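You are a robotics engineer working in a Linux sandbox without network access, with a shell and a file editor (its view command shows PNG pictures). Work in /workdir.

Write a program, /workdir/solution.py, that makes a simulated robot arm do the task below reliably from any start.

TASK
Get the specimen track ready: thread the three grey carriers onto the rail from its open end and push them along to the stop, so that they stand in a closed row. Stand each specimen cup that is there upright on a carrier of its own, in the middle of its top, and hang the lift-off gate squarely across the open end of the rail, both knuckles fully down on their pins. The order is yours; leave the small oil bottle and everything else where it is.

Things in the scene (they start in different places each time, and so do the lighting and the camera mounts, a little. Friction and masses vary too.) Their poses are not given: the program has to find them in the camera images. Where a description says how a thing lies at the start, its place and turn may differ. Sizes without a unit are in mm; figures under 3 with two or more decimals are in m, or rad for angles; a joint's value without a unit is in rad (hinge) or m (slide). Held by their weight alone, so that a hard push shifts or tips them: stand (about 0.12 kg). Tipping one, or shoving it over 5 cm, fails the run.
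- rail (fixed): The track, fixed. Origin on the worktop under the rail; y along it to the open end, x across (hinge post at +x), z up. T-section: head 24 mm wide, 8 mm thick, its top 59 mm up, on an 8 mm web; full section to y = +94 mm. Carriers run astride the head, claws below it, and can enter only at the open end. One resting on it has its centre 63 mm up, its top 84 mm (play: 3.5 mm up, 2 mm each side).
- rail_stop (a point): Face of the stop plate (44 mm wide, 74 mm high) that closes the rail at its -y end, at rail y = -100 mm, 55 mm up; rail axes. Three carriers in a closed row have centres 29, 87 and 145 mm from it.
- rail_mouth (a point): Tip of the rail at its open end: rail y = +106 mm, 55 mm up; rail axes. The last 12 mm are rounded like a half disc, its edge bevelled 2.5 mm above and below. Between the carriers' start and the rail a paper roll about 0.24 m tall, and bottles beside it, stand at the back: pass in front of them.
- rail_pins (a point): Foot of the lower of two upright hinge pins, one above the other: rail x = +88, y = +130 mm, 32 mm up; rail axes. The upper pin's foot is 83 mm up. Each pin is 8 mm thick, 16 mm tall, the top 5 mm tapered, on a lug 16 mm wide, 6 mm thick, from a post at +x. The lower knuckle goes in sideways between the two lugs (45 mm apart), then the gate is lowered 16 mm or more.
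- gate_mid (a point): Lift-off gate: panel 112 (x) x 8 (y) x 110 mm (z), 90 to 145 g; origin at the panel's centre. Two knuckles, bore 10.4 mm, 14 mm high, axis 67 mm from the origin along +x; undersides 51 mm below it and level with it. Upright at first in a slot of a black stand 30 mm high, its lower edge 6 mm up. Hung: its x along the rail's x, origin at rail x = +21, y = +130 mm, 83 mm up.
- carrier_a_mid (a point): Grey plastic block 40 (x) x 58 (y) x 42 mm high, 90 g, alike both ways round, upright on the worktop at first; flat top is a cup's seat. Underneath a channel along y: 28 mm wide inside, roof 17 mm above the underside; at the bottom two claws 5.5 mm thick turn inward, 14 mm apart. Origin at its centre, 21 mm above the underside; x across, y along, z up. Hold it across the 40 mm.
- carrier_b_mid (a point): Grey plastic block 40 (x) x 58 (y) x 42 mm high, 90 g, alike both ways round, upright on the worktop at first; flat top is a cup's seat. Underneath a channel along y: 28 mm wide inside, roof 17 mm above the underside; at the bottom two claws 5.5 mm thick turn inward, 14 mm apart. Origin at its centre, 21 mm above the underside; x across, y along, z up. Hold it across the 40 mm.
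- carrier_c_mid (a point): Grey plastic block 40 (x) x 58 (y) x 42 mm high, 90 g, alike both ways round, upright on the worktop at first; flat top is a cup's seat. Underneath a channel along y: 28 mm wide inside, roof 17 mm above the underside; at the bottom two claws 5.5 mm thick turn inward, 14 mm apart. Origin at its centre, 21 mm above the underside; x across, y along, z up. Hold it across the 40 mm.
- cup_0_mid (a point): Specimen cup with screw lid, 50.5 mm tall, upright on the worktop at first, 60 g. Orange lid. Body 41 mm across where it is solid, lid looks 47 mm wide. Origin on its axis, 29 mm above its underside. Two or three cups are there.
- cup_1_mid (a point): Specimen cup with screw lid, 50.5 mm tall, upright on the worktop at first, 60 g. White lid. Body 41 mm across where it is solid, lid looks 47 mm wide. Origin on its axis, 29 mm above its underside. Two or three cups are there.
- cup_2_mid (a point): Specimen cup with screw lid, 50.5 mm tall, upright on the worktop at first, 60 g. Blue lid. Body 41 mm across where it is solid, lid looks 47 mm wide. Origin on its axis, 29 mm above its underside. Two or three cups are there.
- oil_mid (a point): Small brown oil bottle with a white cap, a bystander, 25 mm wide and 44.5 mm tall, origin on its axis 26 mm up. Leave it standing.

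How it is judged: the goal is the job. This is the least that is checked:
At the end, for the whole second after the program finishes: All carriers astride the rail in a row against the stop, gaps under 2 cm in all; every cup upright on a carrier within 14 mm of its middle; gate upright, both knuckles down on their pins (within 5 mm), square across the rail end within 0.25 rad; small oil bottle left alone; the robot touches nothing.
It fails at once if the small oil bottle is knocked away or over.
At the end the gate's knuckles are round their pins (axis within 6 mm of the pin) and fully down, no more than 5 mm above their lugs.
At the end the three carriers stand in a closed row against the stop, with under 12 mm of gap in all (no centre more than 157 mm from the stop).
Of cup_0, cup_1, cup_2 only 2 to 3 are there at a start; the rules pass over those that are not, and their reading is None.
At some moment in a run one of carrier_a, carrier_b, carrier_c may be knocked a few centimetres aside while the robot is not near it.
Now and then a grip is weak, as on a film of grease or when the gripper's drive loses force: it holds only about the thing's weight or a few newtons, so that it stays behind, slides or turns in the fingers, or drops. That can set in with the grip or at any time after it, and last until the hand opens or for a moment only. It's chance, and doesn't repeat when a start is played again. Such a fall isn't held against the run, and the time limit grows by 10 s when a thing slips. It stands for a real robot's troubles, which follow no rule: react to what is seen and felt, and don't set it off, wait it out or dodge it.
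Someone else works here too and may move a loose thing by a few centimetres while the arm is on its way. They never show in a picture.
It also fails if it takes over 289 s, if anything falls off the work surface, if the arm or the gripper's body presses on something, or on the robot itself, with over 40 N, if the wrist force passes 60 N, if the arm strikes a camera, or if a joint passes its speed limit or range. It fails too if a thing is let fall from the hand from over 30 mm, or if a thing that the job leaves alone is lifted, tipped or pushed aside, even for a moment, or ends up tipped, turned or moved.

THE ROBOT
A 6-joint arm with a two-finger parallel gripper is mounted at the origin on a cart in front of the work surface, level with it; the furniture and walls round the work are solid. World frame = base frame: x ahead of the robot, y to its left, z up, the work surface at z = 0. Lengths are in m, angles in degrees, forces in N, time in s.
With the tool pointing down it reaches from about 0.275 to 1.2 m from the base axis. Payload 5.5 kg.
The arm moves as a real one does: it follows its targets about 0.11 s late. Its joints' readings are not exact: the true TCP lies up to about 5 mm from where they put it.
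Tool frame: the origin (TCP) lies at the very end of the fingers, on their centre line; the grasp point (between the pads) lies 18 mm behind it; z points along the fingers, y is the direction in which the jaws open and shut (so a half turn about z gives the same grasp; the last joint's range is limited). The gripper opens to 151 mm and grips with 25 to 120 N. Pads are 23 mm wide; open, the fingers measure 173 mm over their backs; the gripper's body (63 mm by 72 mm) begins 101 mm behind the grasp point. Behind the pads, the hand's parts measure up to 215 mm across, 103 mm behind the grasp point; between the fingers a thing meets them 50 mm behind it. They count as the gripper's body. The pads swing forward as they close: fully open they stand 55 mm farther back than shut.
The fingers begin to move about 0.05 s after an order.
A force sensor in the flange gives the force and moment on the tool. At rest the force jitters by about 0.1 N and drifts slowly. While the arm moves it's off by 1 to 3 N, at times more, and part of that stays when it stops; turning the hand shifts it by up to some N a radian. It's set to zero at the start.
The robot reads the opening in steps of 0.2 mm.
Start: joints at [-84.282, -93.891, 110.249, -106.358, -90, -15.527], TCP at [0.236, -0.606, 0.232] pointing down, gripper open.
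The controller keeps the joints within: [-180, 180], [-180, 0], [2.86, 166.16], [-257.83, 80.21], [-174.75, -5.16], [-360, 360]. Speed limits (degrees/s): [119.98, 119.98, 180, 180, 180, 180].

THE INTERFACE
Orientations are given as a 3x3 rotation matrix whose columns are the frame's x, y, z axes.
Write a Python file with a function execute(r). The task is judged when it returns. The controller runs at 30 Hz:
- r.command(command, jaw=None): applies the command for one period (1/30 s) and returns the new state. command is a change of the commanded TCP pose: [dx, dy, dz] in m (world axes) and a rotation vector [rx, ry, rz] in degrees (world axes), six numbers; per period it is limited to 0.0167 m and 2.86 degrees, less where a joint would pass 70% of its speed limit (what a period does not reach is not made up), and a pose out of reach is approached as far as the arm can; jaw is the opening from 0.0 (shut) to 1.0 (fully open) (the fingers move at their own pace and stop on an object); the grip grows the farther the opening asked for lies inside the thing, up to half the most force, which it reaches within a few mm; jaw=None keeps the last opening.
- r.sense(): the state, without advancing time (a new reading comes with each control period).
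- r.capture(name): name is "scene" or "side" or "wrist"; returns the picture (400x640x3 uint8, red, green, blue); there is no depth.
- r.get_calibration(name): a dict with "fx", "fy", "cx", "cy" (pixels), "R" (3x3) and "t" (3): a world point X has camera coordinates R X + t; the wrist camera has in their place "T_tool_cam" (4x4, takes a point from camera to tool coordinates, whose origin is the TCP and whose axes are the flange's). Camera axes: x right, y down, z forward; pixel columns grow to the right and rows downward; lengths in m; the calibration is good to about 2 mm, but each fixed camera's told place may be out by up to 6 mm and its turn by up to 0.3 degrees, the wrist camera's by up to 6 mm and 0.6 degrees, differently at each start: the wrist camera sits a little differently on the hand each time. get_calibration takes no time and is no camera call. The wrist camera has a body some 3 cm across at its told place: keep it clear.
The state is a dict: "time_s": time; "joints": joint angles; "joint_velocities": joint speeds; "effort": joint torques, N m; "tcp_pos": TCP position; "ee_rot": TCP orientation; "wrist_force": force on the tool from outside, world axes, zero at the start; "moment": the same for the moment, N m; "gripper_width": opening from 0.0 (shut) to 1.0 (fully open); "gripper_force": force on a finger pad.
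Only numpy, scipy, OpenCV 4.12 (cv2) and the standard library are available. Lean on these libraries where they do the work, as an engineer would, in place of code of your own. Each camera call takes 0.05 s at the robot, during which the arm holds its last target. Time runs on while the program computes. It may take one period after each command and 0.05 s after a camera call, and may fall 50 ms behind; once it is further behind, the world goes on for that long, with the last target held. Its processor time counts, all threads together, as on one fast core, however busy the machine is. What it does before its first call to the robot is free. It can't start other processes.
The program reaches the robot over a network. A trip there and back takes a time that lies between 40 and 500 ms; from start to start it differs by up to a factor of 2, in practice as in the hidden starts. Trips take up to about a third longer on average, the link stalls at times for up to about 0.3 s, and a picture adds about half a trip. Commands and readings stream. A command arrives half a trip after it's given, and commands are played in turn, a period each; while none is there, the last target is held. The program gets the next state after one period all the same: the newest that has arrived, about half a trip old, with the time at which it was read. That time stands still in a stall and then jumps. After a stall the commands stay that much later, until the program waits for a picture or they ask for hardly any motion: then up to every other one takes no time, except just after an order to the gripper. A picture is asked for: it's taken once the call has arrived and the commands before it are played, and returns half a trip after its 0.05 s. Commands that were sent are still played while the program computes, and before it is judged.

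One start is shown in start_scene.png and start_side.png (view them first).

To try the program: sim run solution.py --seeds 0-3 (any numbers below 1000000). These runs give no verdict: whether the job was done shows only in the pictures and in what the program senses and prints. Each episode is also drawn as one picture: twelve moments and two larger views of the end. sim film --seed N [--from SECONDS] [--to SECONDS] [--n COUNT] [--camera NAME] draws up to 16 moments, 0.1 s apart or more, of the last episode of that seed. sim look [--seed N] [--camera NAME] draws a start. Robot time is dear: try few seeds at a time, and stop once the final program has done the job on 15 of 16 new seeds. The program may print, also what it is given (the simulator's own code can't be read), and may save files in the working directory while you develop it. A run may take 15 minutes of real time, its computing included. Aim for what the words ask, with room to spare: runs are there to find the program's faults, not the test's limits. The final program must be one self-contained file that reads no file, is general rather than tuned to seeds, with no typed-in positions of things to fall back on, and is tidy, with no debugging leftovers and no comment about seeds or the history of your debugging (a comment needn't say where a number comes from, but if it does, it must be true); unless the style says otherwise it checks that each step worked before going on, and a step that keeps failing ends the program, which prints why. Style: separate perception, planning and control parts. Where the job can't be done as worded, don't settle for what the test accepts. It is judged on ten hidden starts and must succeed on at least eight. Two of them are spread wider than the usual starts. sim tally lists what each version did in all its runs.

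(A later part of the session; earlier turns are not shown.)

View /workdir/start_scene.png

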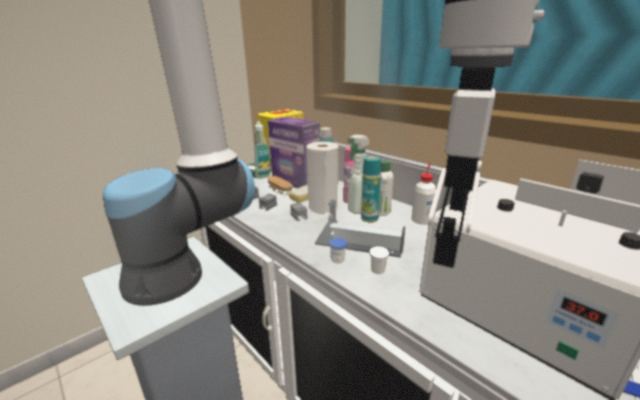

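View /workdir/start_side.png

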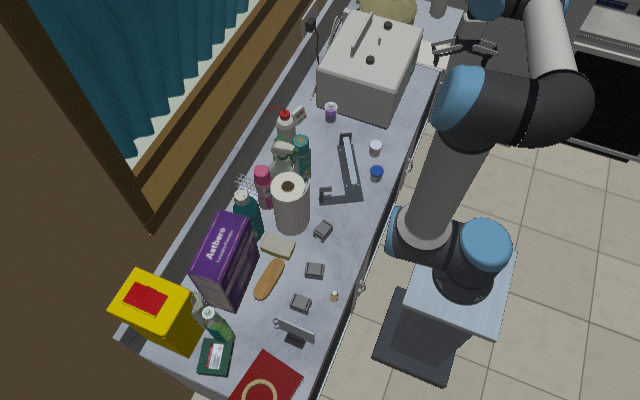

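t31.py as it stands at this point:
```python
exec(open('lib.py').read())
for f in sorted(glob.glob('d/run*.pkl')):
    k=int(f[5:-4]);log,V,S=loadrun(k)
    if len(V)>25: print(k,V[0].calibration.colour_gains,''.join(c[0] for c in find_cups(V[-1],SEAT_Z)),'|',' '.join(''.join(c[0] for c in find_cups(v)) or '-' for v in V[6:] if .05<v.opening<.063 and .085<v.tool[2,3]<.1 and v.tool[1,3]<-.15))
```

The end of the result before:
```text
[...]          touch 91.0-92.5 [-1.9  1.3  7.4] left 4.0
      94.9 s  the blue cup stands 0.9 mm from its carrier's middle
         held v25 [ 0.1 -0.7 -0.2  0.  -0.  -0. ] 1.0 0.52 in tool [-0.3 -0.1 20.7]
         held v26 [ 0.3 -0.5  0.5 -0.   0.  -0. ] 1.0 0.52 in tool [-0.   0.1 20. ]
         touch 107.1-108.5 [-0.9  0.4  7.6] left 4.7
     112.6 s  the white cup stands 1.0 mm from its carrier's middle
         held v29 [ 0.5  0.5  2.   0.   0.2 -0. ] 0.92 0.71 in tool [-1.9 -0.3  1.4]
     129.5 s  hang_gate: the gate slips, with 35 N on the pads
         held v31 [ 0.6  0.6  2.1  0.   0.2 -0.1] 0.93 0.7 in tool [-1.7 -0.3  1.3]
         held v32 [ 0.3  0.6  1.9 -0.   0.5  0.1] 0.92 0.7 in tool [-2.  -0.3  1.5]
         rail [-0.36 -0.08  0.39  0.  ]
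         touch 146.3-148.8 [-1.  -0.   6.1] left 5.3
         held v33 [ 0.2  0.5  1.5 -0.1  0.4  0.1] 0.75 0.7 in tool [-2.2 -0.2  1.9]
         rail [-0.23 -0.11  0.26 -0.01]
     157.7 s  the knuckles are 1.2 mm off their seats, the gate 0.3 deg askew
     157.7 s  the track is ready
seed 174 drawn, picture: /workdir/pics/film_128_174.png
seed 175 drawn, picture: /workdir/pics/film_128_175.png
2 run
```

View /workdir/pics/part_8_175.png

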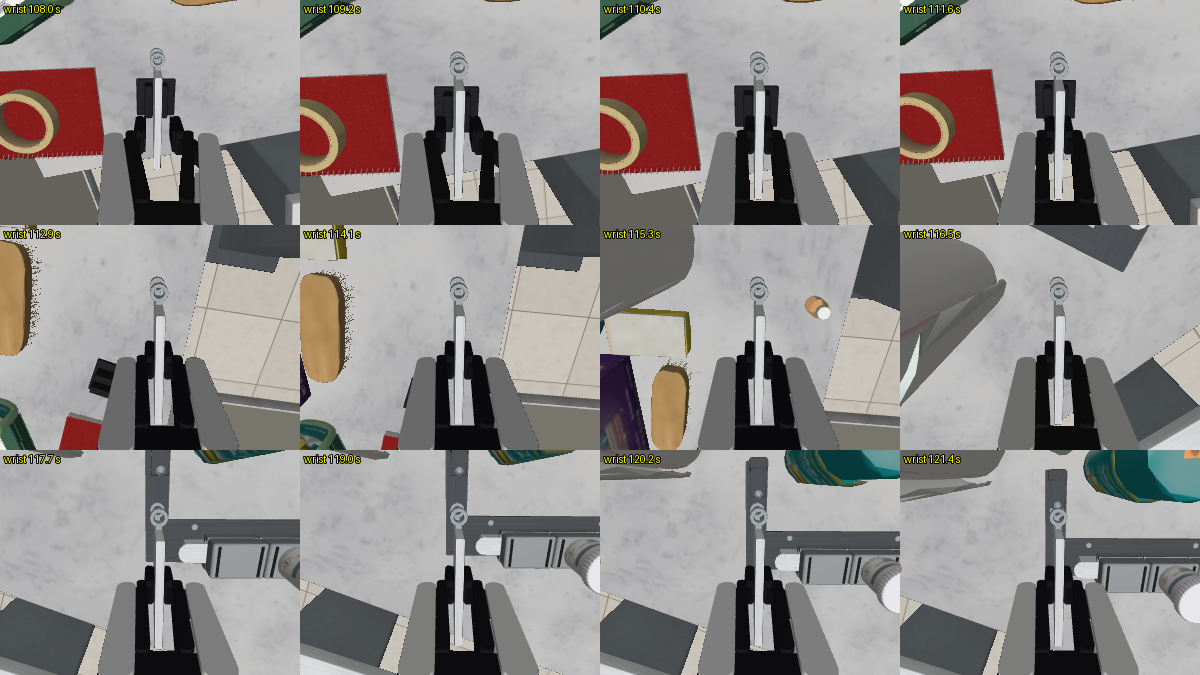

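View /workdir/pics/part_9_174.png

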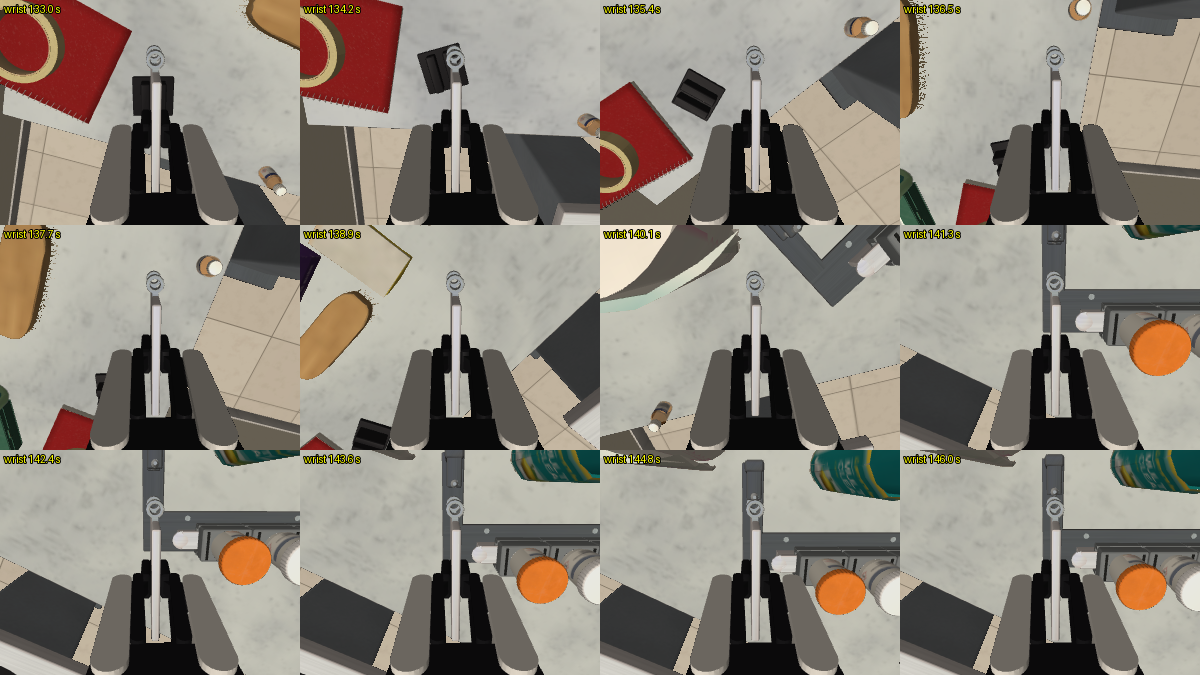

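```bash
cd /workdir && cat part_fit.py | sed -n 1,230p; cat > t43.py <<'E'
exec(open('lib.py').read())
out=[]
for k,f,i in ((826,'pics/film_126_174.png',35),(9815,'pics/film_126_175.png',32)):
    log,V,S=loadrun(k);v=V[i]
    im=cv2.imread(f)[675:1125,:600,::-1];s=400/450
    im=cv2.resize(im,(533,400),interpolation=cv2.INTER_AREA);im=cv2.copyMakeBorder(im,0,0,53,54,cv2.BORDER_REPLICATE)
    a=log['v'][i][0]
    out+= [cv2.resize(x[60:380,280:400,::-1],None,fx=3,fy=3,interpolation=cv2.INTER_CUBIC) for x in (a,im)]
    exp=[e for e in log['ev'] if e[0]==i][0][1]
    w=View(im,v.reported if hasattr(v,'reported') else log['v'][i][1] and np.r_[np.c_[log['v'][i][1]['ee_rot'],log['v'][i][1]['tcp_pos']],[[0,0,0,1]]],.008,v.calibration)
    for name,x in (('ok',v),('failed',w)):
      for d in (1,3,10):
        F=Fit(GATE,x.tool@exp,[x],d*spread((1,1.5,1.5),(.5,1,1)),(4,3,2,2));print(k,name,d,np.round(untwist(inv(exp)@inv(x.tool)@F.pose)/np.r_[[MM]*3,[DEG]*3],1),round(F.support,2))
cv2.imwrite('m1.png',np.hstack(out))
E
python3 t43.py
```

View /workdir/m1.png

```text
# ======================================================================================
# Perception: fitting edge models to wrist pictures
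# ======================================================================================

WORK_AREA = (0.29, -0.56), (0.70, 0.56)  # the stretch of worktop that is searched


class View:
    """One wrist picture and the pose it was taken from. The first one sets the white balance on the worktop."""

    def __init__(self, picture, reported_tool, opening, calibration):
        self.rgb = cv2.GaussianBlur(picture.astype(np.float32), (0, 0), 0.6)
        self.reported_tool, self.opening, self.calibration = reported_tool, opening, calibration
        self._channels = {}
        self.refresh()
        if calibration.colour_gains is None:
            colours, in_sight = self.from_above(self.rgb, Grid(*WORK_AREA, 5 * MM), 0.0)
            worktop = np.median(colours[in_sight], 0)
            calibration.colour_gains = worktop.mean() / worktop
        self.rgb *= calibration.colour_gains

    def refresh(self):
        """Work out the camera pose and the pixels the hand hides, with the calibration as it is now."""
        mount = self.calibration.mount
        self.tool = self.calibration.true_pose(self.reported_tool)
        self.camera = self.tool @ mount
        clear = np.ones(self.rgb.shape[:2], np.uint8)
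        for hull in hand_hulls(self.opening):
            corners = self.project(apply(inv(mount), hull)).astype(np.int32)
            cv2.fillConvexPoly(clear, cv2.convexHull(corners), 0)
        margin = 3 if self.calibration.done else 31
        self.clear = cv2.erode(clear, np.ones((margin, margin)), borderType=cv2.BORDER_CONSTANT, borderValue=0)

    def channel(self, mix):
        if mix not in self._channels:
            self._channels[mix] = cv2.transform(self.rgb, np.array([mix], np.float32))
        return self._channels[mix]

    def project(self, in_camera):
        depth = np.maximum(in_camera[..., 2:], 0.01)
        return in_camera[..., :2] / depth * self.calibration.focal + self.calibration.centre

    def pixels(self, points):
        return self.project(apply(inv(self.camera), points))

    def sees(self, pixels):
        at = np.clip(np.round(pixels), 0, np.array(self.clear.shape[::-1]) - 1).astype(int)
        return self.clear[at[..., 1], at[..., 0]] > 0

    def from_above(self, image, grid, height):
        """The image laid onto a level plane, and which cells of it are in sight."""
        to_camera = inv(self.camera)[:3]
        (fx, fy), (cx, cy) = self.calibration.focal, self.calibration.centre
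        plane = np.array([[grid.cell, 0, grid.low[0]], [0, grid.cell, grid.low[1]], [0, 0, height], [0, 0, 1]])
        H = np.array([[fx, 0, cx], [0, fy, cy], [0, 0, 1]]) @ to_camera @ plane
        flags = cv2.INTER_LINEAR | cv2.WARP_INVERSE_MAP
        flat = cv2.warpPerspective(image, H, grid.size, flags=flags, borderMode=cv2.BORDER_REPLICATE)
        return flat, cv2.warpPerspective(self.clear, H, grid.size, flags=flags) > 0


class Grid:
    """Square cells over a level rectangle: columns along x, rows along y."""

    def __init__(self, low, high, cell):
        self.low, self.cell = np.array(low, float), cell
        self.size = tuple(int(n) for n in np.ceil((np.array(high) - low) / cell))

    def index(self, xy):
        return (np.asarray(xy) - self.low) / self.cell

    def place(self, column, row):
        return self.low + self.cell * np.array([column, row])


class Shape:
    """Level edges of a thing, in its own frame, and the boxes by which it can hide them.

    A row of edges holds x, y, z, the outward normal (2), the z at which the edge shows when
    its outer side faces the camera, and +1, -1 or 0 for an outside that is brighter, darker, or either.
    The edges are looked for in a `mix` of red, green and blue, and met if within `slack` pixels.
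    """

    def __init__(self, edges, boxes=(), mix=(0.3, 0.59, 0.11), slack=0.9):
        edges = np.vstack(edges)
        self.points = edges[:, :3] * MM
        self.normals = np.c_[edges[:, 3:5], np.zeros(len(edges))]
        self.tangents = np.c_[-edges[:, 4], edges[:, 3], np.zeros(len(edges))]
        self.facing_z = edges[:, 5] * MM
        self.signs = edges[:, 6]
        self.boxes = np.array(boxes, float).reshape(-1, 6) * MM
        self.mix, self.slack = mix, slack

    def seen_from(self, eye):
        points = self.points.copy()
        facing = ((eye - points) * self.normals).sum(1) > 0
        points[facing, 2] = self.facing_z[facing]
        return points


def line(start, end, z, sign, count, facing_z=None):
    """Edge samples on a line; the outside is on the right of the way from start to end."""
    start, way = np.array(start, float), np.subtract(end, start)
    steps = (np.arange(count) + 0.5) / count
    dx, dy = way / np.linalg.norm(way)
    rest = [z, dy, -dx, z if facing_z is None else facing_z, sign]
    return np.c_[start + steps[:, None] * way, np.tile(rest, (count, 1))]


def arc(centre, radius, z, sign, count, span=360):
    angles = (np.arange(count) + 0.5) / count * span * DEG
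    normals = np.c_[np.cos(angles), np.sin(angles)]
    return np.c_[centre + radius * normals, np.full(count, z), normals, np.tile([z, sign], (count, 1))]


def rectangle(x, y, z, sign, counts, facing_z=None):
    corners = [(x[0], y[0]), (x[1], y[0]), (x[1], y[1]), (x[0], y[1])]
    return np.vstack([line(corners[i], corners[(i + 1) % 4], z, sign, counts[i % 2], facing_z) for i in range(4)])


def hidden(points, eye, boxes):
    """Which points lie behind one of the boxes as seen from the eye."""
    rays = eye - points
    rays = (rays / np.linalg.norm(rays, axis=1, keepdims=True) + 1e-9)[:, None]
    a = (boxes[None, :, :3] - points[:, None]) / rays
    b = (boxes[None, :, 3:] - points[:, None]) / rays
    enter, leave = np.minimum(a, b).max(2), np.maximum(a, b).min(2)
    return ((enter < leave) & (leave > 3 * MM)).any(1)


class Matches:
    """Picture edges found within `reach` pixels of the edges of a shape at a given pose."""

    MIN_STEP = 3.0  # grey levels per pixel

    def __init__(self, view, shape, T, reach, screens=()):
        to_camera = inv(view.camera) @ T
        eye = inv(to_camera)[:3, 3]
        points = shape.seen_from(eye)
        at = view.project(apply(to_camera, points))
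        along = view.project(apply(to_camera, points + 0.1 * MM * shape.tangents)) - at
        outward = view.project(apply(to_camera, points + 0.1 * MM * shape.normals)) - at
        normals = np.c_[along[:, 1], -along[:, 0]] / np.linalg.norm(along, axis=1, keepdims=True)
        normals *= np.where((normals * outward).sum(1) < 0, -1, 1)[:, None]
        visible = view.sees(at) & ~hidden(points, eye, shape.boxes)
        for place, boxes in screens:
            change = inv(place) @ T
            visible &= ~hidden(apply(change, points), apply(change, eye), boxes)

        offsets = np.arange(-reach - 1, reach + 1.1, 0.5)
        samples = (at[:, None] + offsets[None, :, None] * normals[:, None]).astype(np.float32)
        profile = cv2.remap(view.channel(shape.mix), samples[..., 0], samples[..., 1], cv2.INTER_CUBIC)
        steps = profile[:, 2:] - profile[:, :-2]
        steps = steps * shape.signs[:, None] if shape.signs.any() else abs(steps)
        before, here, after, offsets = steps[:, :-2], steps[:, 1:-1], steps[:, 2:], offsets[2:-2]
        peaks = np.where((here >= before) & (here >= after) & (here > self.MIN_STEP), here, 0)
        best = np.arange(len(at)), (np.sqrt(peaks) * np.exp(-0.5 * (offsets / reach) ** 2)).argmax(1)
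        bend = np.minimum(before[best] - 2 * here[best] + after[best], -1e-6)
        offset = offsets[best[1]] + 0.25 * (before[best] - after[best]) / bend

        found = visible & (peaks[best] > 0)
        self.view, self.visible, self.found = view, visible, found
        self.points, self.normals = points[found], normals[found]
        self.targets = at[found] + offset[found, None] * self.normals

    def residuals(self, T):
        """Distances in pixels, the points in the camera frame, and the slope of the one by the other."""
        X = apply(inv(self.view.camera) @ T, self.points)
        distances = ((self.view.project(X) - self.targets) * self.normals).sum(1)
        scaled = self.normals * self.view.calibration.focal / X[:, 2:]
        return distances, X, np.c_[scaled, -(scaled * X[:, :2]).sum(1) / X[:, 2]]

    def slope_by_pose(self, T, slope):
        local = slope @ (inv(self.view.camera) @ T)[:3, :3]
        return np.c_[local, np.cross(self.points, local)]


EDGE_NOISE = 0.6  # pixels; generous, because neighbouring samples err together


def robust_step(jacobian, residuals, scale, offsets, sigmas):
    """One Gauss-Newton step with Cauchy weights and a Gaussian prior on the offsets."""
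    weights = 1 / (1 + (residuals / scale) ** 2) / max(scale, EDGE_NOISE) ** 2
    normal = np.einsum("ni,nj->ij", jacobian * weights[:, None], jacobian) + np.diag(sigmas ** -2.0)
    return -np.linalg.solve(normal, (weights * residuals) @ jacobian + offsets / sigmas ** 2)


def spread(shift, turn):
    """Prior of a pose: standard deviations in mm and degrees along a thing's own axes."""
    return np.maximum(np.r_[np.array(shift) * MM, np.array(turn) * DEG], 1e-6)


ON_WORKTOP = spread((10, 10, 0), (0, 0, 10))


class Fit:
    """The pose near `guess` at which a shape's edges best meet the pictures' edges.

    `support` is the share of its visible edge samples that lie on a picture edge.
    """

    def __init__(self, shape, guess, views, sigmas=ON_WORKTOP, reaches=(6, 4, 2, 2), screens=()):
        offsets = np.zeros(6)
        T = guess
        for reach in reaches:
            matches = [Matches(view, shape, T, reach, screens) for view in views]
            for _ in range(3):
                rows = [(m, *m.residuals(T)) for m in matches]
                jacobian = np.vstack([m.slope_by_pose(T, slope) for m, _, _, slope in rows])
                residuals = np.concatenate([row[1] for row in rows])
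                offsets += robust_step(jacobian, residuals, reach / 4, offsets, sigmas)
                T = guess @ twist(offsets)
        self.pose = T
        self.visible = sum(m.visible.sum() for m in matches)
        self.hits = sum((abs(m.residuals(T)[0]) < shape.slack).sum() for m in matches)
        self.support = self.hits / max(self.visible, 1)
        self.coverage = self.visible / len(shape.points)


def calibrate(calibration, views, shape, local_fits):
    """Estimate the camera's and the joints' errors from several views of a fixed shape,
    given the pose it seems to have in each. Returns its true pose and the support in each view."""
    guess = pose(*local_fits[0][:2, 3], 0, yaw_of(local_fits[0]))
    sigmas = np.r_[ON_WORKTOP, spread((4, 4, 4), (0.4, 0.4, 0.4)), np.full(4, 0.2 * DEG)]
    offsets = np.zeros(16)
    T = guess
    matches = [Matches(view, shape, start, 3) for view, start in zip(views, local_fits)]
    for reach, scale in (None, 20), (None, 3), (None, 1), (3, 0.7), (2, 0.4):
        if reach:  # by now the views agree well enough to match edges at one common pose
            matches = [Matches(view, shape, T, reach) for view in views]
        for _ in range(3):
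826 ok 1 [ 0.2  0.3  0.2 -0.2  0.2  0.1] 0.94
826 ok 3 [ 0.3  0.3  0.6 -0.3  0.2  0.1] 0.96
826 ok 10 [ 0.3  0.3  0.9 -0.3  0.2  0.1] 0.96
826 failed 1 [-0.1 -0.8 -0.8  0.   1.3  1.6] 0.25
826 failed 3 [-0.8 -1.5  0.1  0.6  2.3  1.9] 0.28
826 failed 10 [-0.8 -2.1 -7.8 -0.4  0.7  2.5] 0.27
9815 ok 1 [ 0.3  0.6  1.9 -0.   0.5  0.1] 0.91
9815 ok 3 [0.4 0.6 1.9 0.  0.5 0.1] 0.91
9815 ok 10 [ 0.4  0.5  2.  -0.1  0.5  0.1] 0.92
9815 failed 1 [-0.8  0.  -0.5 -0.1  1.4  0. ] 0.29
9815 failed 3 [-0.9  0.3 -0.5  0.3  1.5 -0.3] 0.27
9815 failed 10 [-0.8  2.3 -0.3 -0.6  1.5 -2.2] 0.3
```

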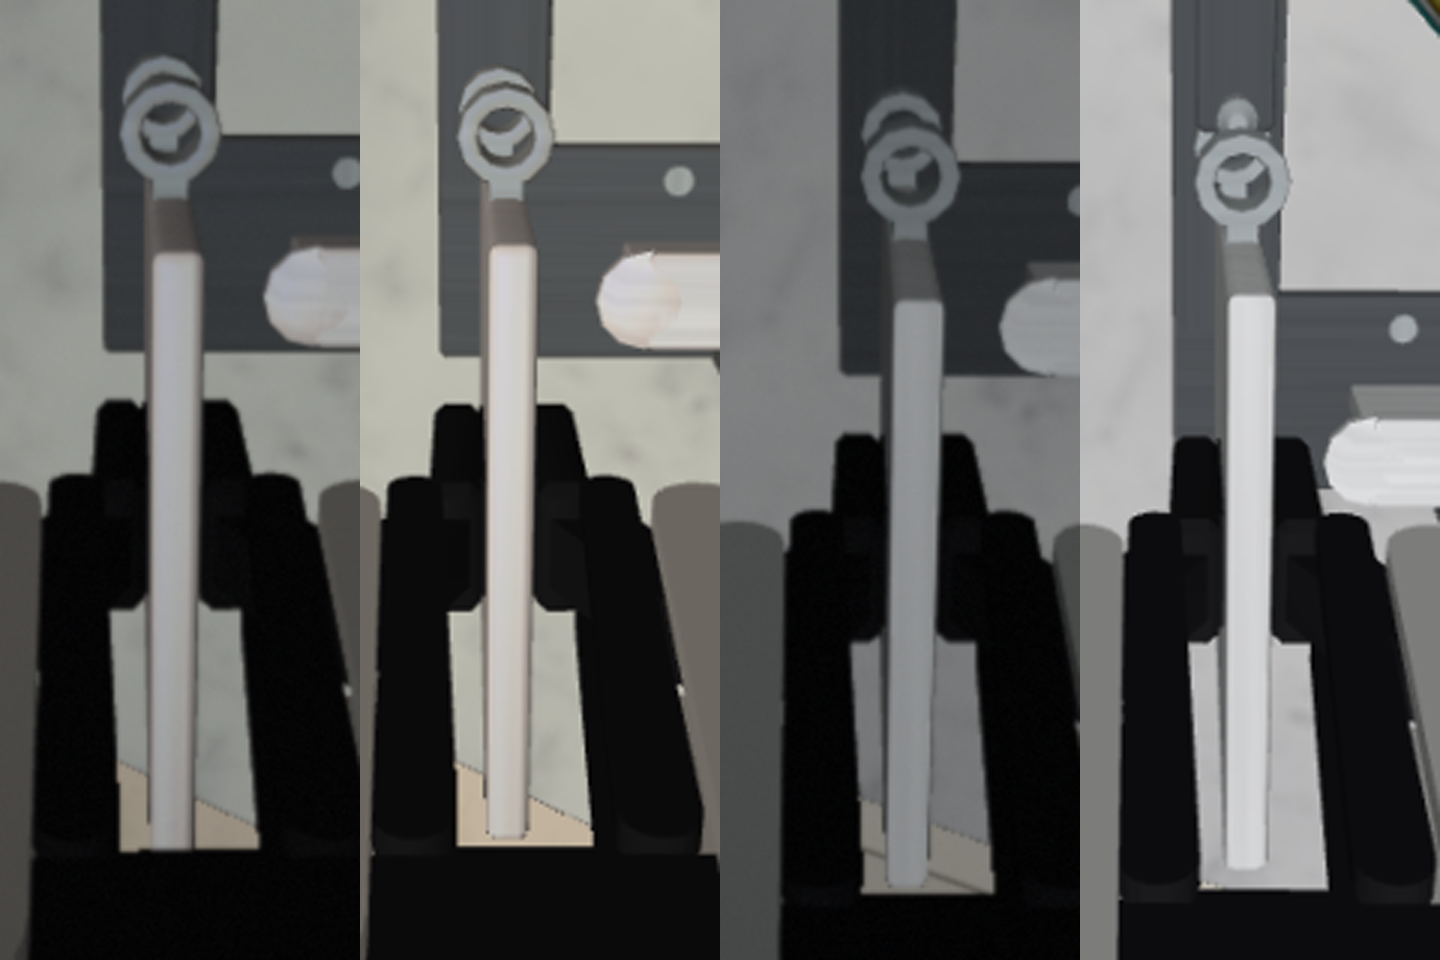

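```bash
cd /workdir && cat > t43.py <<'E'
exec(open('lib.py').read())
def cases():
  for k,f,i in ((826,'pics/film_126_174.png',35),(9815,'pics/film_126_175.png',32)):
    log,V,S=loadrun(k);v=V[i]
    im=cv2.imread(f)[675:1125,:600,::-1];s=400/450
    im=cv2.resize(im,(533,400),interpolation=cv2.INTER_AREA);im=cv2.copyMakeBorder(im,0,0,53,54,cv2.BORDER_REPLICATE)
    a=log['v'][i][0]
    g=lambda x:(lambda y:y/y.mean())(x.mean(2).astype('f4'))
    m=np.zeros((400,640),'u1');m[225:395,215:440]=1;m[:,310:365]=0
    _,W=cv2.findTransformECC(np.log(g(a)+.1),np.log(g(im)+.1),np.array([[1,0,-7],[0,1,1]],'f4'),cv2.MOTION_TRANSLATION,(3,100,1e-6),m,3)
    im=cv2.warpAffine(im,W,(640,400),flags=cv2.INTER_CUBIC|cv2.WARP_INVERSE_MAP)
    im=(im*(a[100:300,100:500].mean()/im[100:300,100:500].mean())).clip(0,255)
    exp=[e for e in log['ev'] if e[0]==i][0][1]
    yield k,W,v,View(im,v.reported_tool,.008,v.calibration),exp
U=np.r_[[MM]*3,[DEG]*3]
if __name__=='__main__':
  out=[]
  for k,W,v,w,exp in cases():
    print(W[:,2])
    for name,x in (('ok',v),('failed',w)):
      for d in (1,3,10):
       for z in (0,-6):
        F=Fit(GATE,x.tool@exp@pose(z=z*MM),[x],d*spread((1,1.5,1.5),(.5,1,1)),(4,3,2,2));print(k,name,d,z,np.round(untwist(inv(exp)@inv(x.tool)@F.pose)/U,1),round(F.support,2))
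      out.append(draw(x,[(GATE,F.pose)],3)[180:1140,840:1200])
  cv2.imwrite('m1.png',np.hstack(out))
E
python3 t43.py
```

View /workdir/m1.png

```text
[-7.8   0.53]
826 ok 1 0 [ 0.2  0.3  0.2 -0.2  0.2  0.1] 0.94
826 ok 1 -6 [-0.2  0.1 -3.7 -0.3 -0.2  0.1] 0.92
826 ok 3 0 [ 0.3  0.3  0.6 -0.3  0.2  0.1] 0.96
826 ok 3 -6 [-0.2 -0.  -3.7 -0.5 -0.2  0.2] 0.92
826 ok 10 0 [ 0.3  0.3  0.9 -0.3  0.2  0.1] 0.96
826 ok 10 -6 [-0.2  0.  -3.7 -0.4 -0.2  0.2] 0.92
826 failed 1 0 [-1.   0.9 -1.1 -0.1  1.2 -0.4] 0.86
826 failed 1 -6 [-1.6  0.4 -6.4 -0.1  1.2 -0.1] 0.94
826 failed 3 0 [-1.6  0.5 -6.4 -0.1  1.2 -0.1] 0.96
826 failed 3 -6 [-1.6  0.4 -6.4 -0.1  1.2 -0.1] 0.94
826 failed 10 0 [-1.6  0.4 -6.4 -0.1  1.3 -0.1] 0.96
826 failed 10 -6 [-1.6  0.4 -6.4 -0.1  1.2 -0.1] 0.94
[-7.83  0.87]
9815 ok 1 0 [ 0.3  0.6  1.9 -0.   0.5  0.1] 0.91
9815 ok 1 -6 [-0.4  0.2 -4.  -0.1 -0.2  0.1] 0.86
9815 ok 3 0 [0.4 0.6 1.9 0.  0.5 0.1] 0.91
9815 ok 3 -6 [0.4 0.6 1.9 0.  0.5 0.1] 0.91
9815 ok 10 0 [ 0.4  0.5  2.  -0.1  0.5  0.1] 0.92
9815 ok 10 -6 [0.4 0.6 2.  0.  0.5 0.1] 0.92
9815 failed 1 0 [-0.7  0.6 -1.1  0.1 -0.4  0.6] 0.76
9815 failed 1 -6 [-2.4  0.5 -8.   0.3  1.4  0.6] 0.81
9815 failed 3 0 [-0.9  0.8 -1.4  0.4  0.1  0.5] 0.77
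9815 failed 3 -6 [-2.8  0.6 -8.5  0.5  1.8  0.4] 0.88
9815 failed 10 0 [-1.7  0.8 -2.   0.4  1.8  0.5] 0.83
9815 failed 10 -6 [-2.9  0.7 -8.6  0.6  1.9  0.4] 0.87
```

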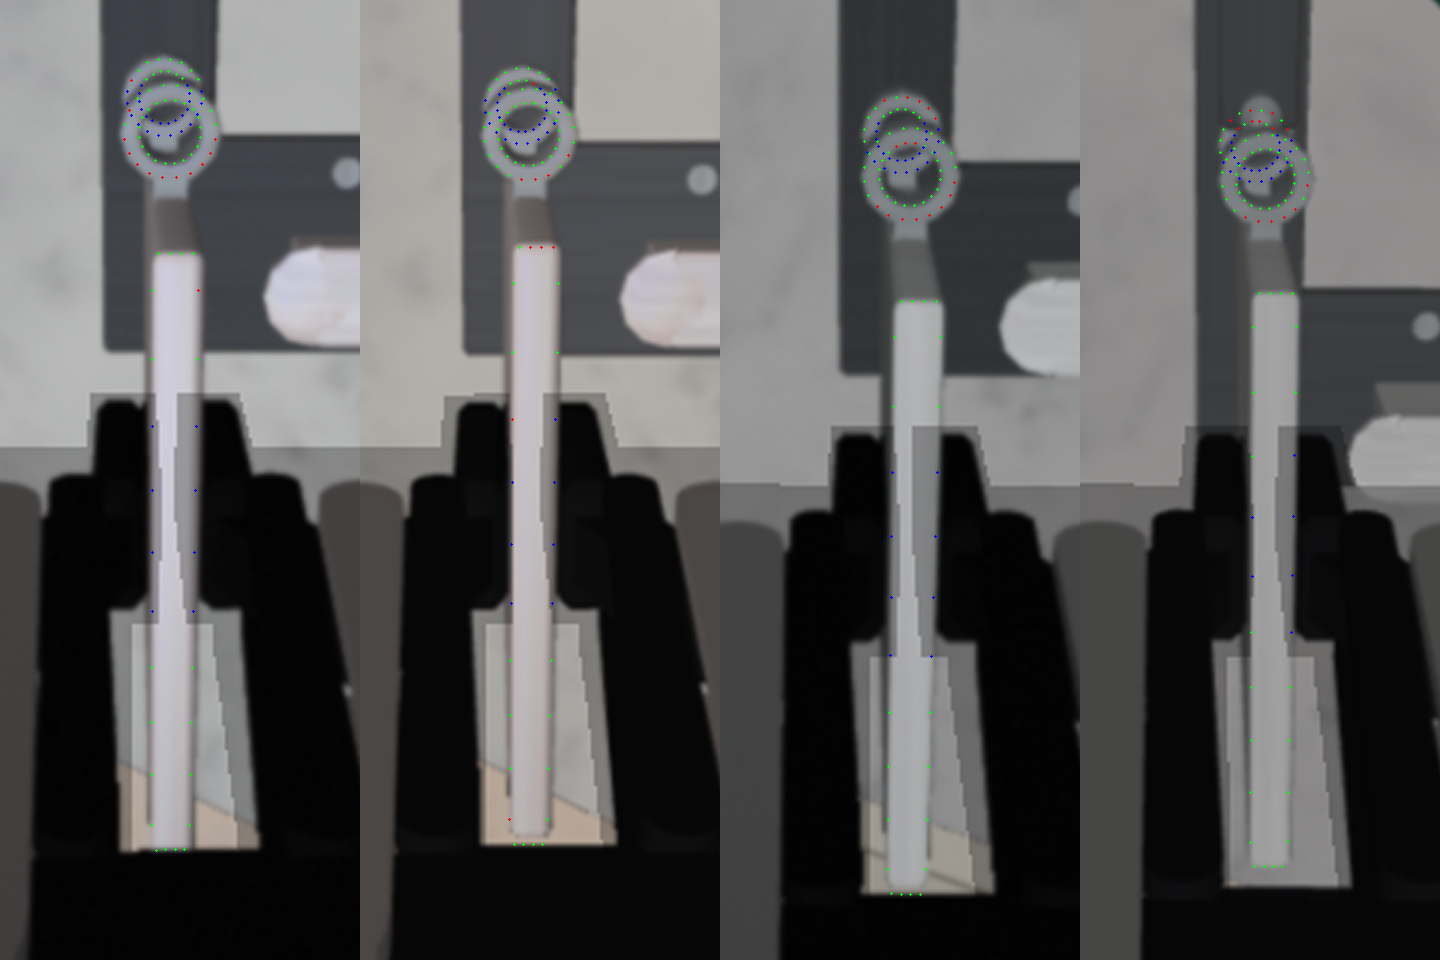

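```bash
cd /workdir && cat > t44.py <<'E'
exec(open('t43.py').read().split("if __name__")[0])
import sys
data=[]
for k,W,v,w,exp in cases(): data+=[('%d FAILED'%k,w,exp)]
for f in sorted(glob.glob('d/run*.pkl'),key=os.path.getmtime)[-45:]:
    k=int(f[5:-4])
    try: log,V,S=loadrun(k)
    except Exception: continue
    for i,exp,h in log['ev']:
        if h is not None and V[i].opening<.012 and abs(exp[2,3]-.003)<.002: data.append(('%d v%d'%(k,i),V[i],exp,V[i].tool))
pickle.dump([(d[0],d[1].rgb,d[1].reported_tool,d[1].opening,d[1].calibration.__dict__,d[2]) for d in data],open('gates.pkl','wb'));print(len(data))
E
python3 t44.py; cat > t45.py <<'E'
exec(open('lib.py').read())
U=np.r_[[MM]*3,[DEG]*3]
D=[]
for n,rgb,T,o,c,exp in pickle.load(open('gates.pkl','rb')):
    cal=Calibration.__new__(Calibration);cal.__dict__=c;v=View(rgb,T,o,cal);v.rgb=rgb;D.append((n,v,exp))
sides=[line((-55.2,-3.45),(55.2,-3.45),54.5,-1,10),line((55.2,3.45),(-55.2,3.45),54.5,-1,10),line((55.2,-3.45),(55.2,3.45),54.5,-1,4)]
G2=Shape(sides+RING_EDGES,slack=1.3,boxes=GATE.boxes/MM)
if __name__=='__main__':
  for n,v,exp in D:
    row=[]
    for sh in (GATE,G2):
      for z in (0,-8):
        F=Fit(sh,v.tool@exp@pose(z=z*MM),[v],spread((3,3,12),(1,3,2)),(4,3,2,2),);e=untwist(inv(exp)@inv(v.tool)@F.pose)/U
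        row.append('%5.1f %5.1f %4.1f %.2f'%(e[0],e[2],e[4],F.support))
    print('%-12s z%3d'%(n,v.tool[2,3]*1000),' | '.join(row))
E
python3 t45.py
```

```text
54
826 FAILED   z106  -1.6  -6.4  1.2 0.96 |  -1.6  -6.4  1.2 0.94 |  -1.6  -6.4  1.2 0.94 |  -1.6  -6.9  1.2 0.96
9815 FAILED  z105  -1.0  -1.5  0.3 0.77 |  -2.8  -8.6  1.8 0.88 |  -1.2  -4.7 -0.6 0.75 |  -2.0  -2.0  2.7 0.90
8639 v31     z101   0.3   0.4  0.4 0.87 |   0.3   0.1  0.3 0.87 |   0.3   0.4  0.4 0.87 |   0.3   0.1  0.3 0.87
8639 v32     z107   0.1   1.9  0.2 0.91 |   0.1   1.6  0.2 0.91 |   0.1   1.9  0.2 0.91 |   0.1   1.6  0.2 0.91
5820 v31     z101   0.1  -0.6  0.1 0.87 |   0.1  -0.6  0.1 0.87 |   0.2   1.2  0.3 0.86 |   0.2   1.0  0.3 0.85
5820 v32     z106   0.2   3.1  0.5 0.85 |   0.2   3.1  0.4 0.87 |   0.1   2.1  0.4 0.88 |   0.1   2.2  0.3 0.89
5820 v33     z 85  -0.0   1.4  0.2 0.77 |  -0.0   1.5  0.2 0.77 |   0.2   3.3  0.4 0.76 |   0.1   2.5  0.4 0.76
2524 v32     z101  -0.1   0.5  0.4 0.93 |  -0.1   0.3  0.3 0.93 |  -0.1   0.5  0.4 0.93 |  -0.1   0.3  0.3 0.93
2524 v33     z106   0.2   2.1  0.2 0.90 |   0.1   1.7  0.1 0.86 |   0.2   2.1  0.2 0.90 |   0.1   1.7  0.1 0.88
2524 v34     z 85   0.2   3.8  0.5 0.84 |   0.2   3.5  0.4 0.84 |   0.2   3.8  0.5 0.84 |   0.2   3.5  0.4 0.84
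9252 v42     z101   0.5   1.1  0.3 0.95 |   0.5   1.1  0.3 0.95 |   0.4   0.1  0.2 0.93 |   0.4  -0.1  0.1 0.96
9252 v43     z107  -0.0   1.0  0.2 0.93 |  -0.0   1.0  0.2 0.93 |   0.0   1.5  0.3 0.93 |  -0.0   1.2  0.2 0.94
9252 v44     z 85  -0.2   0.4  0.1 0.84 |  -0.2   0.4  0.1 0.84 |   0.2   3.7  0.5 0.82 |   0.1   2.9  0.4 0.85
5649 v29     z101   0.3   1.3  0.4 0.90 |   0.3   1.0  0.4 0.90 |   0.3   1.3  0.4 0.90 |   0.3   1.0  0.4 0.90
5649 v30     z106   0.3   1.6  0.4 0.94 |   0.3   1.5  0.4 0.93 |   0.3   1.6  0.4 0.94 |   0.3   1.5  0.4 0.93
5649 v31     z 85   0.3   2.9  0.6 0.78 |   0.2   1.8  0.4 0.74 |   0.3   2.9  0.6 0.78 |   0.2   1.8  0.4 0.74
589 v43      z101   0.6   2.7  0.5 0.89 |   0.2  -0.9  0.1 0.95 |   0.3  -0.2  0.1 0.92 |   0.2  -0.3  0.1 0.90
589 v44      z107   0.5   2.7  0.5 0.95 |   0.5   2.7  0.5 0.95 |   0.6   2.8  0.5 0.93 |   0.5   2.3  0.5 0.94
589 v45      z 85   0.3   2.2  0.5 0.78 |   0.3   2.2  0.5 0.79 |   0.7   5.6  1.0 0.78 |   0.6   4.7  0.9 0.78
8299 v33     z101   0.3   2.2  0.4 0.93 |  -0.0  -0.5  0.1 0.92 |   0.2   1.9  0.4 0.93 |   0.2   1.9  0.3 0.93
1794 v32     z101   0.4   1.5  0.1 0.97 |  -0.0  -1.5 -0.2 0.92 |   0.0  -1.4 -0.2 0.97 |  -0.0  -1.5 -0.2 0.97
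1794 v33     z107   0.1   1.0  0.3 0.92 |   0.1   0.8  0.3 0.91 |   0.2   1.8  0.3 0.92 |   0.2   1.4  0.3 0.92
1794 v34     z 85   0.3   1.4  0.0 0.77 |   0.3   1.5  0.0 0.77 |   0.4   2.6  0.2 0.79 |   0.4   2.2  0.2 0.76
3561 v36     z101   0.3   1.0  0.3 0.88 |   0.3   0.7  0.3 0.87 |   0.3   1.0  0.3 0.88 |   0.3   0.7  0.3 0.87
3561 v37     z107   0.4   2.2  0.4 0.93 |   0.4   1.9  0.4 0.93 |   0.4   2.2  0.4 0.93 |   0.4   1.9  0.4 0.93
3561 v38     z 85   0.3   2.1  0.4 0.83 |   0.2   1.4  0.4 0.83 |   0.3   2.1  0.4 0.83 |   0.2   1.4  0.4 0.83
5812 v40     z101   0.4   1.5  0.4 0.97 |   0.4   1.3  0.4 0.97 |   0.4   1.5  0.4 0.97 |   0.4   1.3  0.4 0.97
5812 v41     z106   0.5   2.1  0.5 0.91 |   0.4   1.6  0.4 0.91 |   0.5   2.1  0.5 0.91 |   0.4   1.6  0.4 0.91
8419 v34     z101   0.5   0.6  0.1 0.91 |   0.4   0.3  0.1 0.91 |   0.5   0.6  0.1 0.96 |   0.5   0.4  0.1 0.96
3530 v45     z 97  -0.0  -0.8  0.1 0.97 |  -0.0  -0.8  0.1 0.97 |   0.2   1.4  0.3 0.97 |   0.2   1.2  0.3 0.97
9706 v29     z 97   0.0   0.7  0.4 0.87 |   0.0   0.0  0.3 0.87 |   0.0   0.7  0.4 0.87 |   0.0   0.4  0.3 0.87
9706 v30     z 88  -0.4  -6.3 -1.2 0.41 |  -0.3  -7.4 -0.8 0.41 |  -0.4  -6.3 -1.2 0.43 |  -2.2 -21.5 -1.9 0.49
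9706 v31     z 88  -0.5  -7.5 -1.4 0.42 |  -0.6  -7.3 -1.6 0.44 |  -0.2  -3.9 -1.4 0.42 |  -1.6 -16.2 -1.9 0.46
9706 v32     z 58  -0.0   0.8  0.4 0.86 |  -0.1   0.6  0.4 0.84 |  -0.0   0.8  0.4 0.86 |  -0.1   0.6  0.4 0.84
9706 v33     z106   0.3   2.4  0.2 0.93 |   0.2   2.3  0.2 0.93 |   0.3   2.4  0.2 0.93 |   0.2   2.3  0.2 0.93
8192 v8      z 97   0.4  -0.2 -0.2 0.99 |   0.4  -0.2 -0.2 0.97 |   0.4  -0.2 -0.2 0.97 |   0.4  -0.5 -0.2 0.99
8192 v9      z107   0.2  -0.4  0.0 0.88 |   0.2  -0.4  0.1 0.88 |   0.5   2.1  0.4 0.89 |   0.4   1.3  0.2 0.91
8192 v10     z 85   0.2  -0.7 -0.2 0.71 |  -1.2  -1.9  2.8 0.70 |   0.7   4.5  0.7 0.74 |  -0.1   9.5  4.8 0.84
6444 v9      z 97   0.6   2.3  0.3 0.87 |   0.3  -0.7 -0.1 0.93 |   0.4   0.9  0.1 0.93 |   0.4   0.5  0.0 0.93
6444 v10     z105   0.5   2.2  0.4 0.94 |   0.5   2.2  0.4 0.94 |   0.4   1.7  0.4 0.93 |   0.4   1.3  0.3 0.93
6444 v11     z 85   0.5   2.3  0.3 0.75 |   0.5   2.2  0.3 0.73 |   0.7   3.7  0.5 0.73 |   0.5   2.7  0.4 0.72
6479 v7      z 97   0.1   1.2  0.3 0.91 |  -0.3  -2.4 -0.1 0.92 |   0.1   1.2  0.3 0.91 |   0.1   0.9  0.3 0.91
6479 v8      z106   0.1   1.4  0.3 0.93 |   0.0   1.2  0.3 0.93 |   0.1   1.4  0.3 0.93 |   0.0   1.2  0.3 0.93
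6479 v9      z 85   0.2   3.6  0.6 0.76 |   0.1   2.5  0.5 0.79 |   0.2   3.6  0.6 0.76 |   0.1   2.5  0.5 0.79
167 v35      z 97   0.3  -0.5 -0.1 0.97 |   0.3  -0.5 -0.1 0.97 |   0.4   0.6 -0.1 0.96 |   0.4   0.1 -0.1 0.97
167 v36      z107  -0.0  -0.8  0.1 0.91 |  -0.0  -0.8  0.1 0.89 |   0.4   2.2  0.4 0.92 |   0.4   2.1  0.4 0.92
167 v37      z 85  -0.1  -0.9 -0.0 0.76 |   0.4   4.0  0.7 0.78 |   0.5   4.9  0.8 0.75 |   0.4   4.0  0.7 0.78
9815 v29     z 97   0.5   2.1  0.2 0.92 |   0.2  -0.1 -0.0 0.88 |   0.3   0.4  0.0 0.90 |   0.2  -0.0 -0.0 0.91
9815 v31     z 97   0.6   2.2  0.2 0.92 |   0.3  -0.6 -0.0 0.92 |   0.3  -0.3  0.0 0.93 |   0.3  -0.3 -0.0 0.93
9815 v32     z105   0.4   2.0  0.5 0.91 |   0.4   2.0  0.5 0.92 |   0.5   3.2  0.6 0.92 |   0.5   3.1  0.6 0.89
9815 v33     z 85   0.2   1.6  0.4 0.73 |   0.2   1.5  0.4 0.73 |   0.6   4.5  0.8 0.77 |   0.4   3.3  0.6 0.76
826 v34      z 97   0.4   1.4  0.4 0.96 |   0.4   1.1  0.3 0.96 |   0.4   1.4  0.4 0.96 |   0.4   1.1  0.3 0.96
826 v35      z106   0.3   0.7  0.2 0.94 |   0.3   0.4  0.2 0.94 |   0.3   0.7  0.2 0.94 |   0.3   0.4  0.2 0.94
826 v36      z 85   0.3   2.5  0.5 0.80 |   0.3   1.8  0.4 0.80 |   0.3   2.5  0.5 0.80 |   0.3   1.8  0.4 0.80
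```

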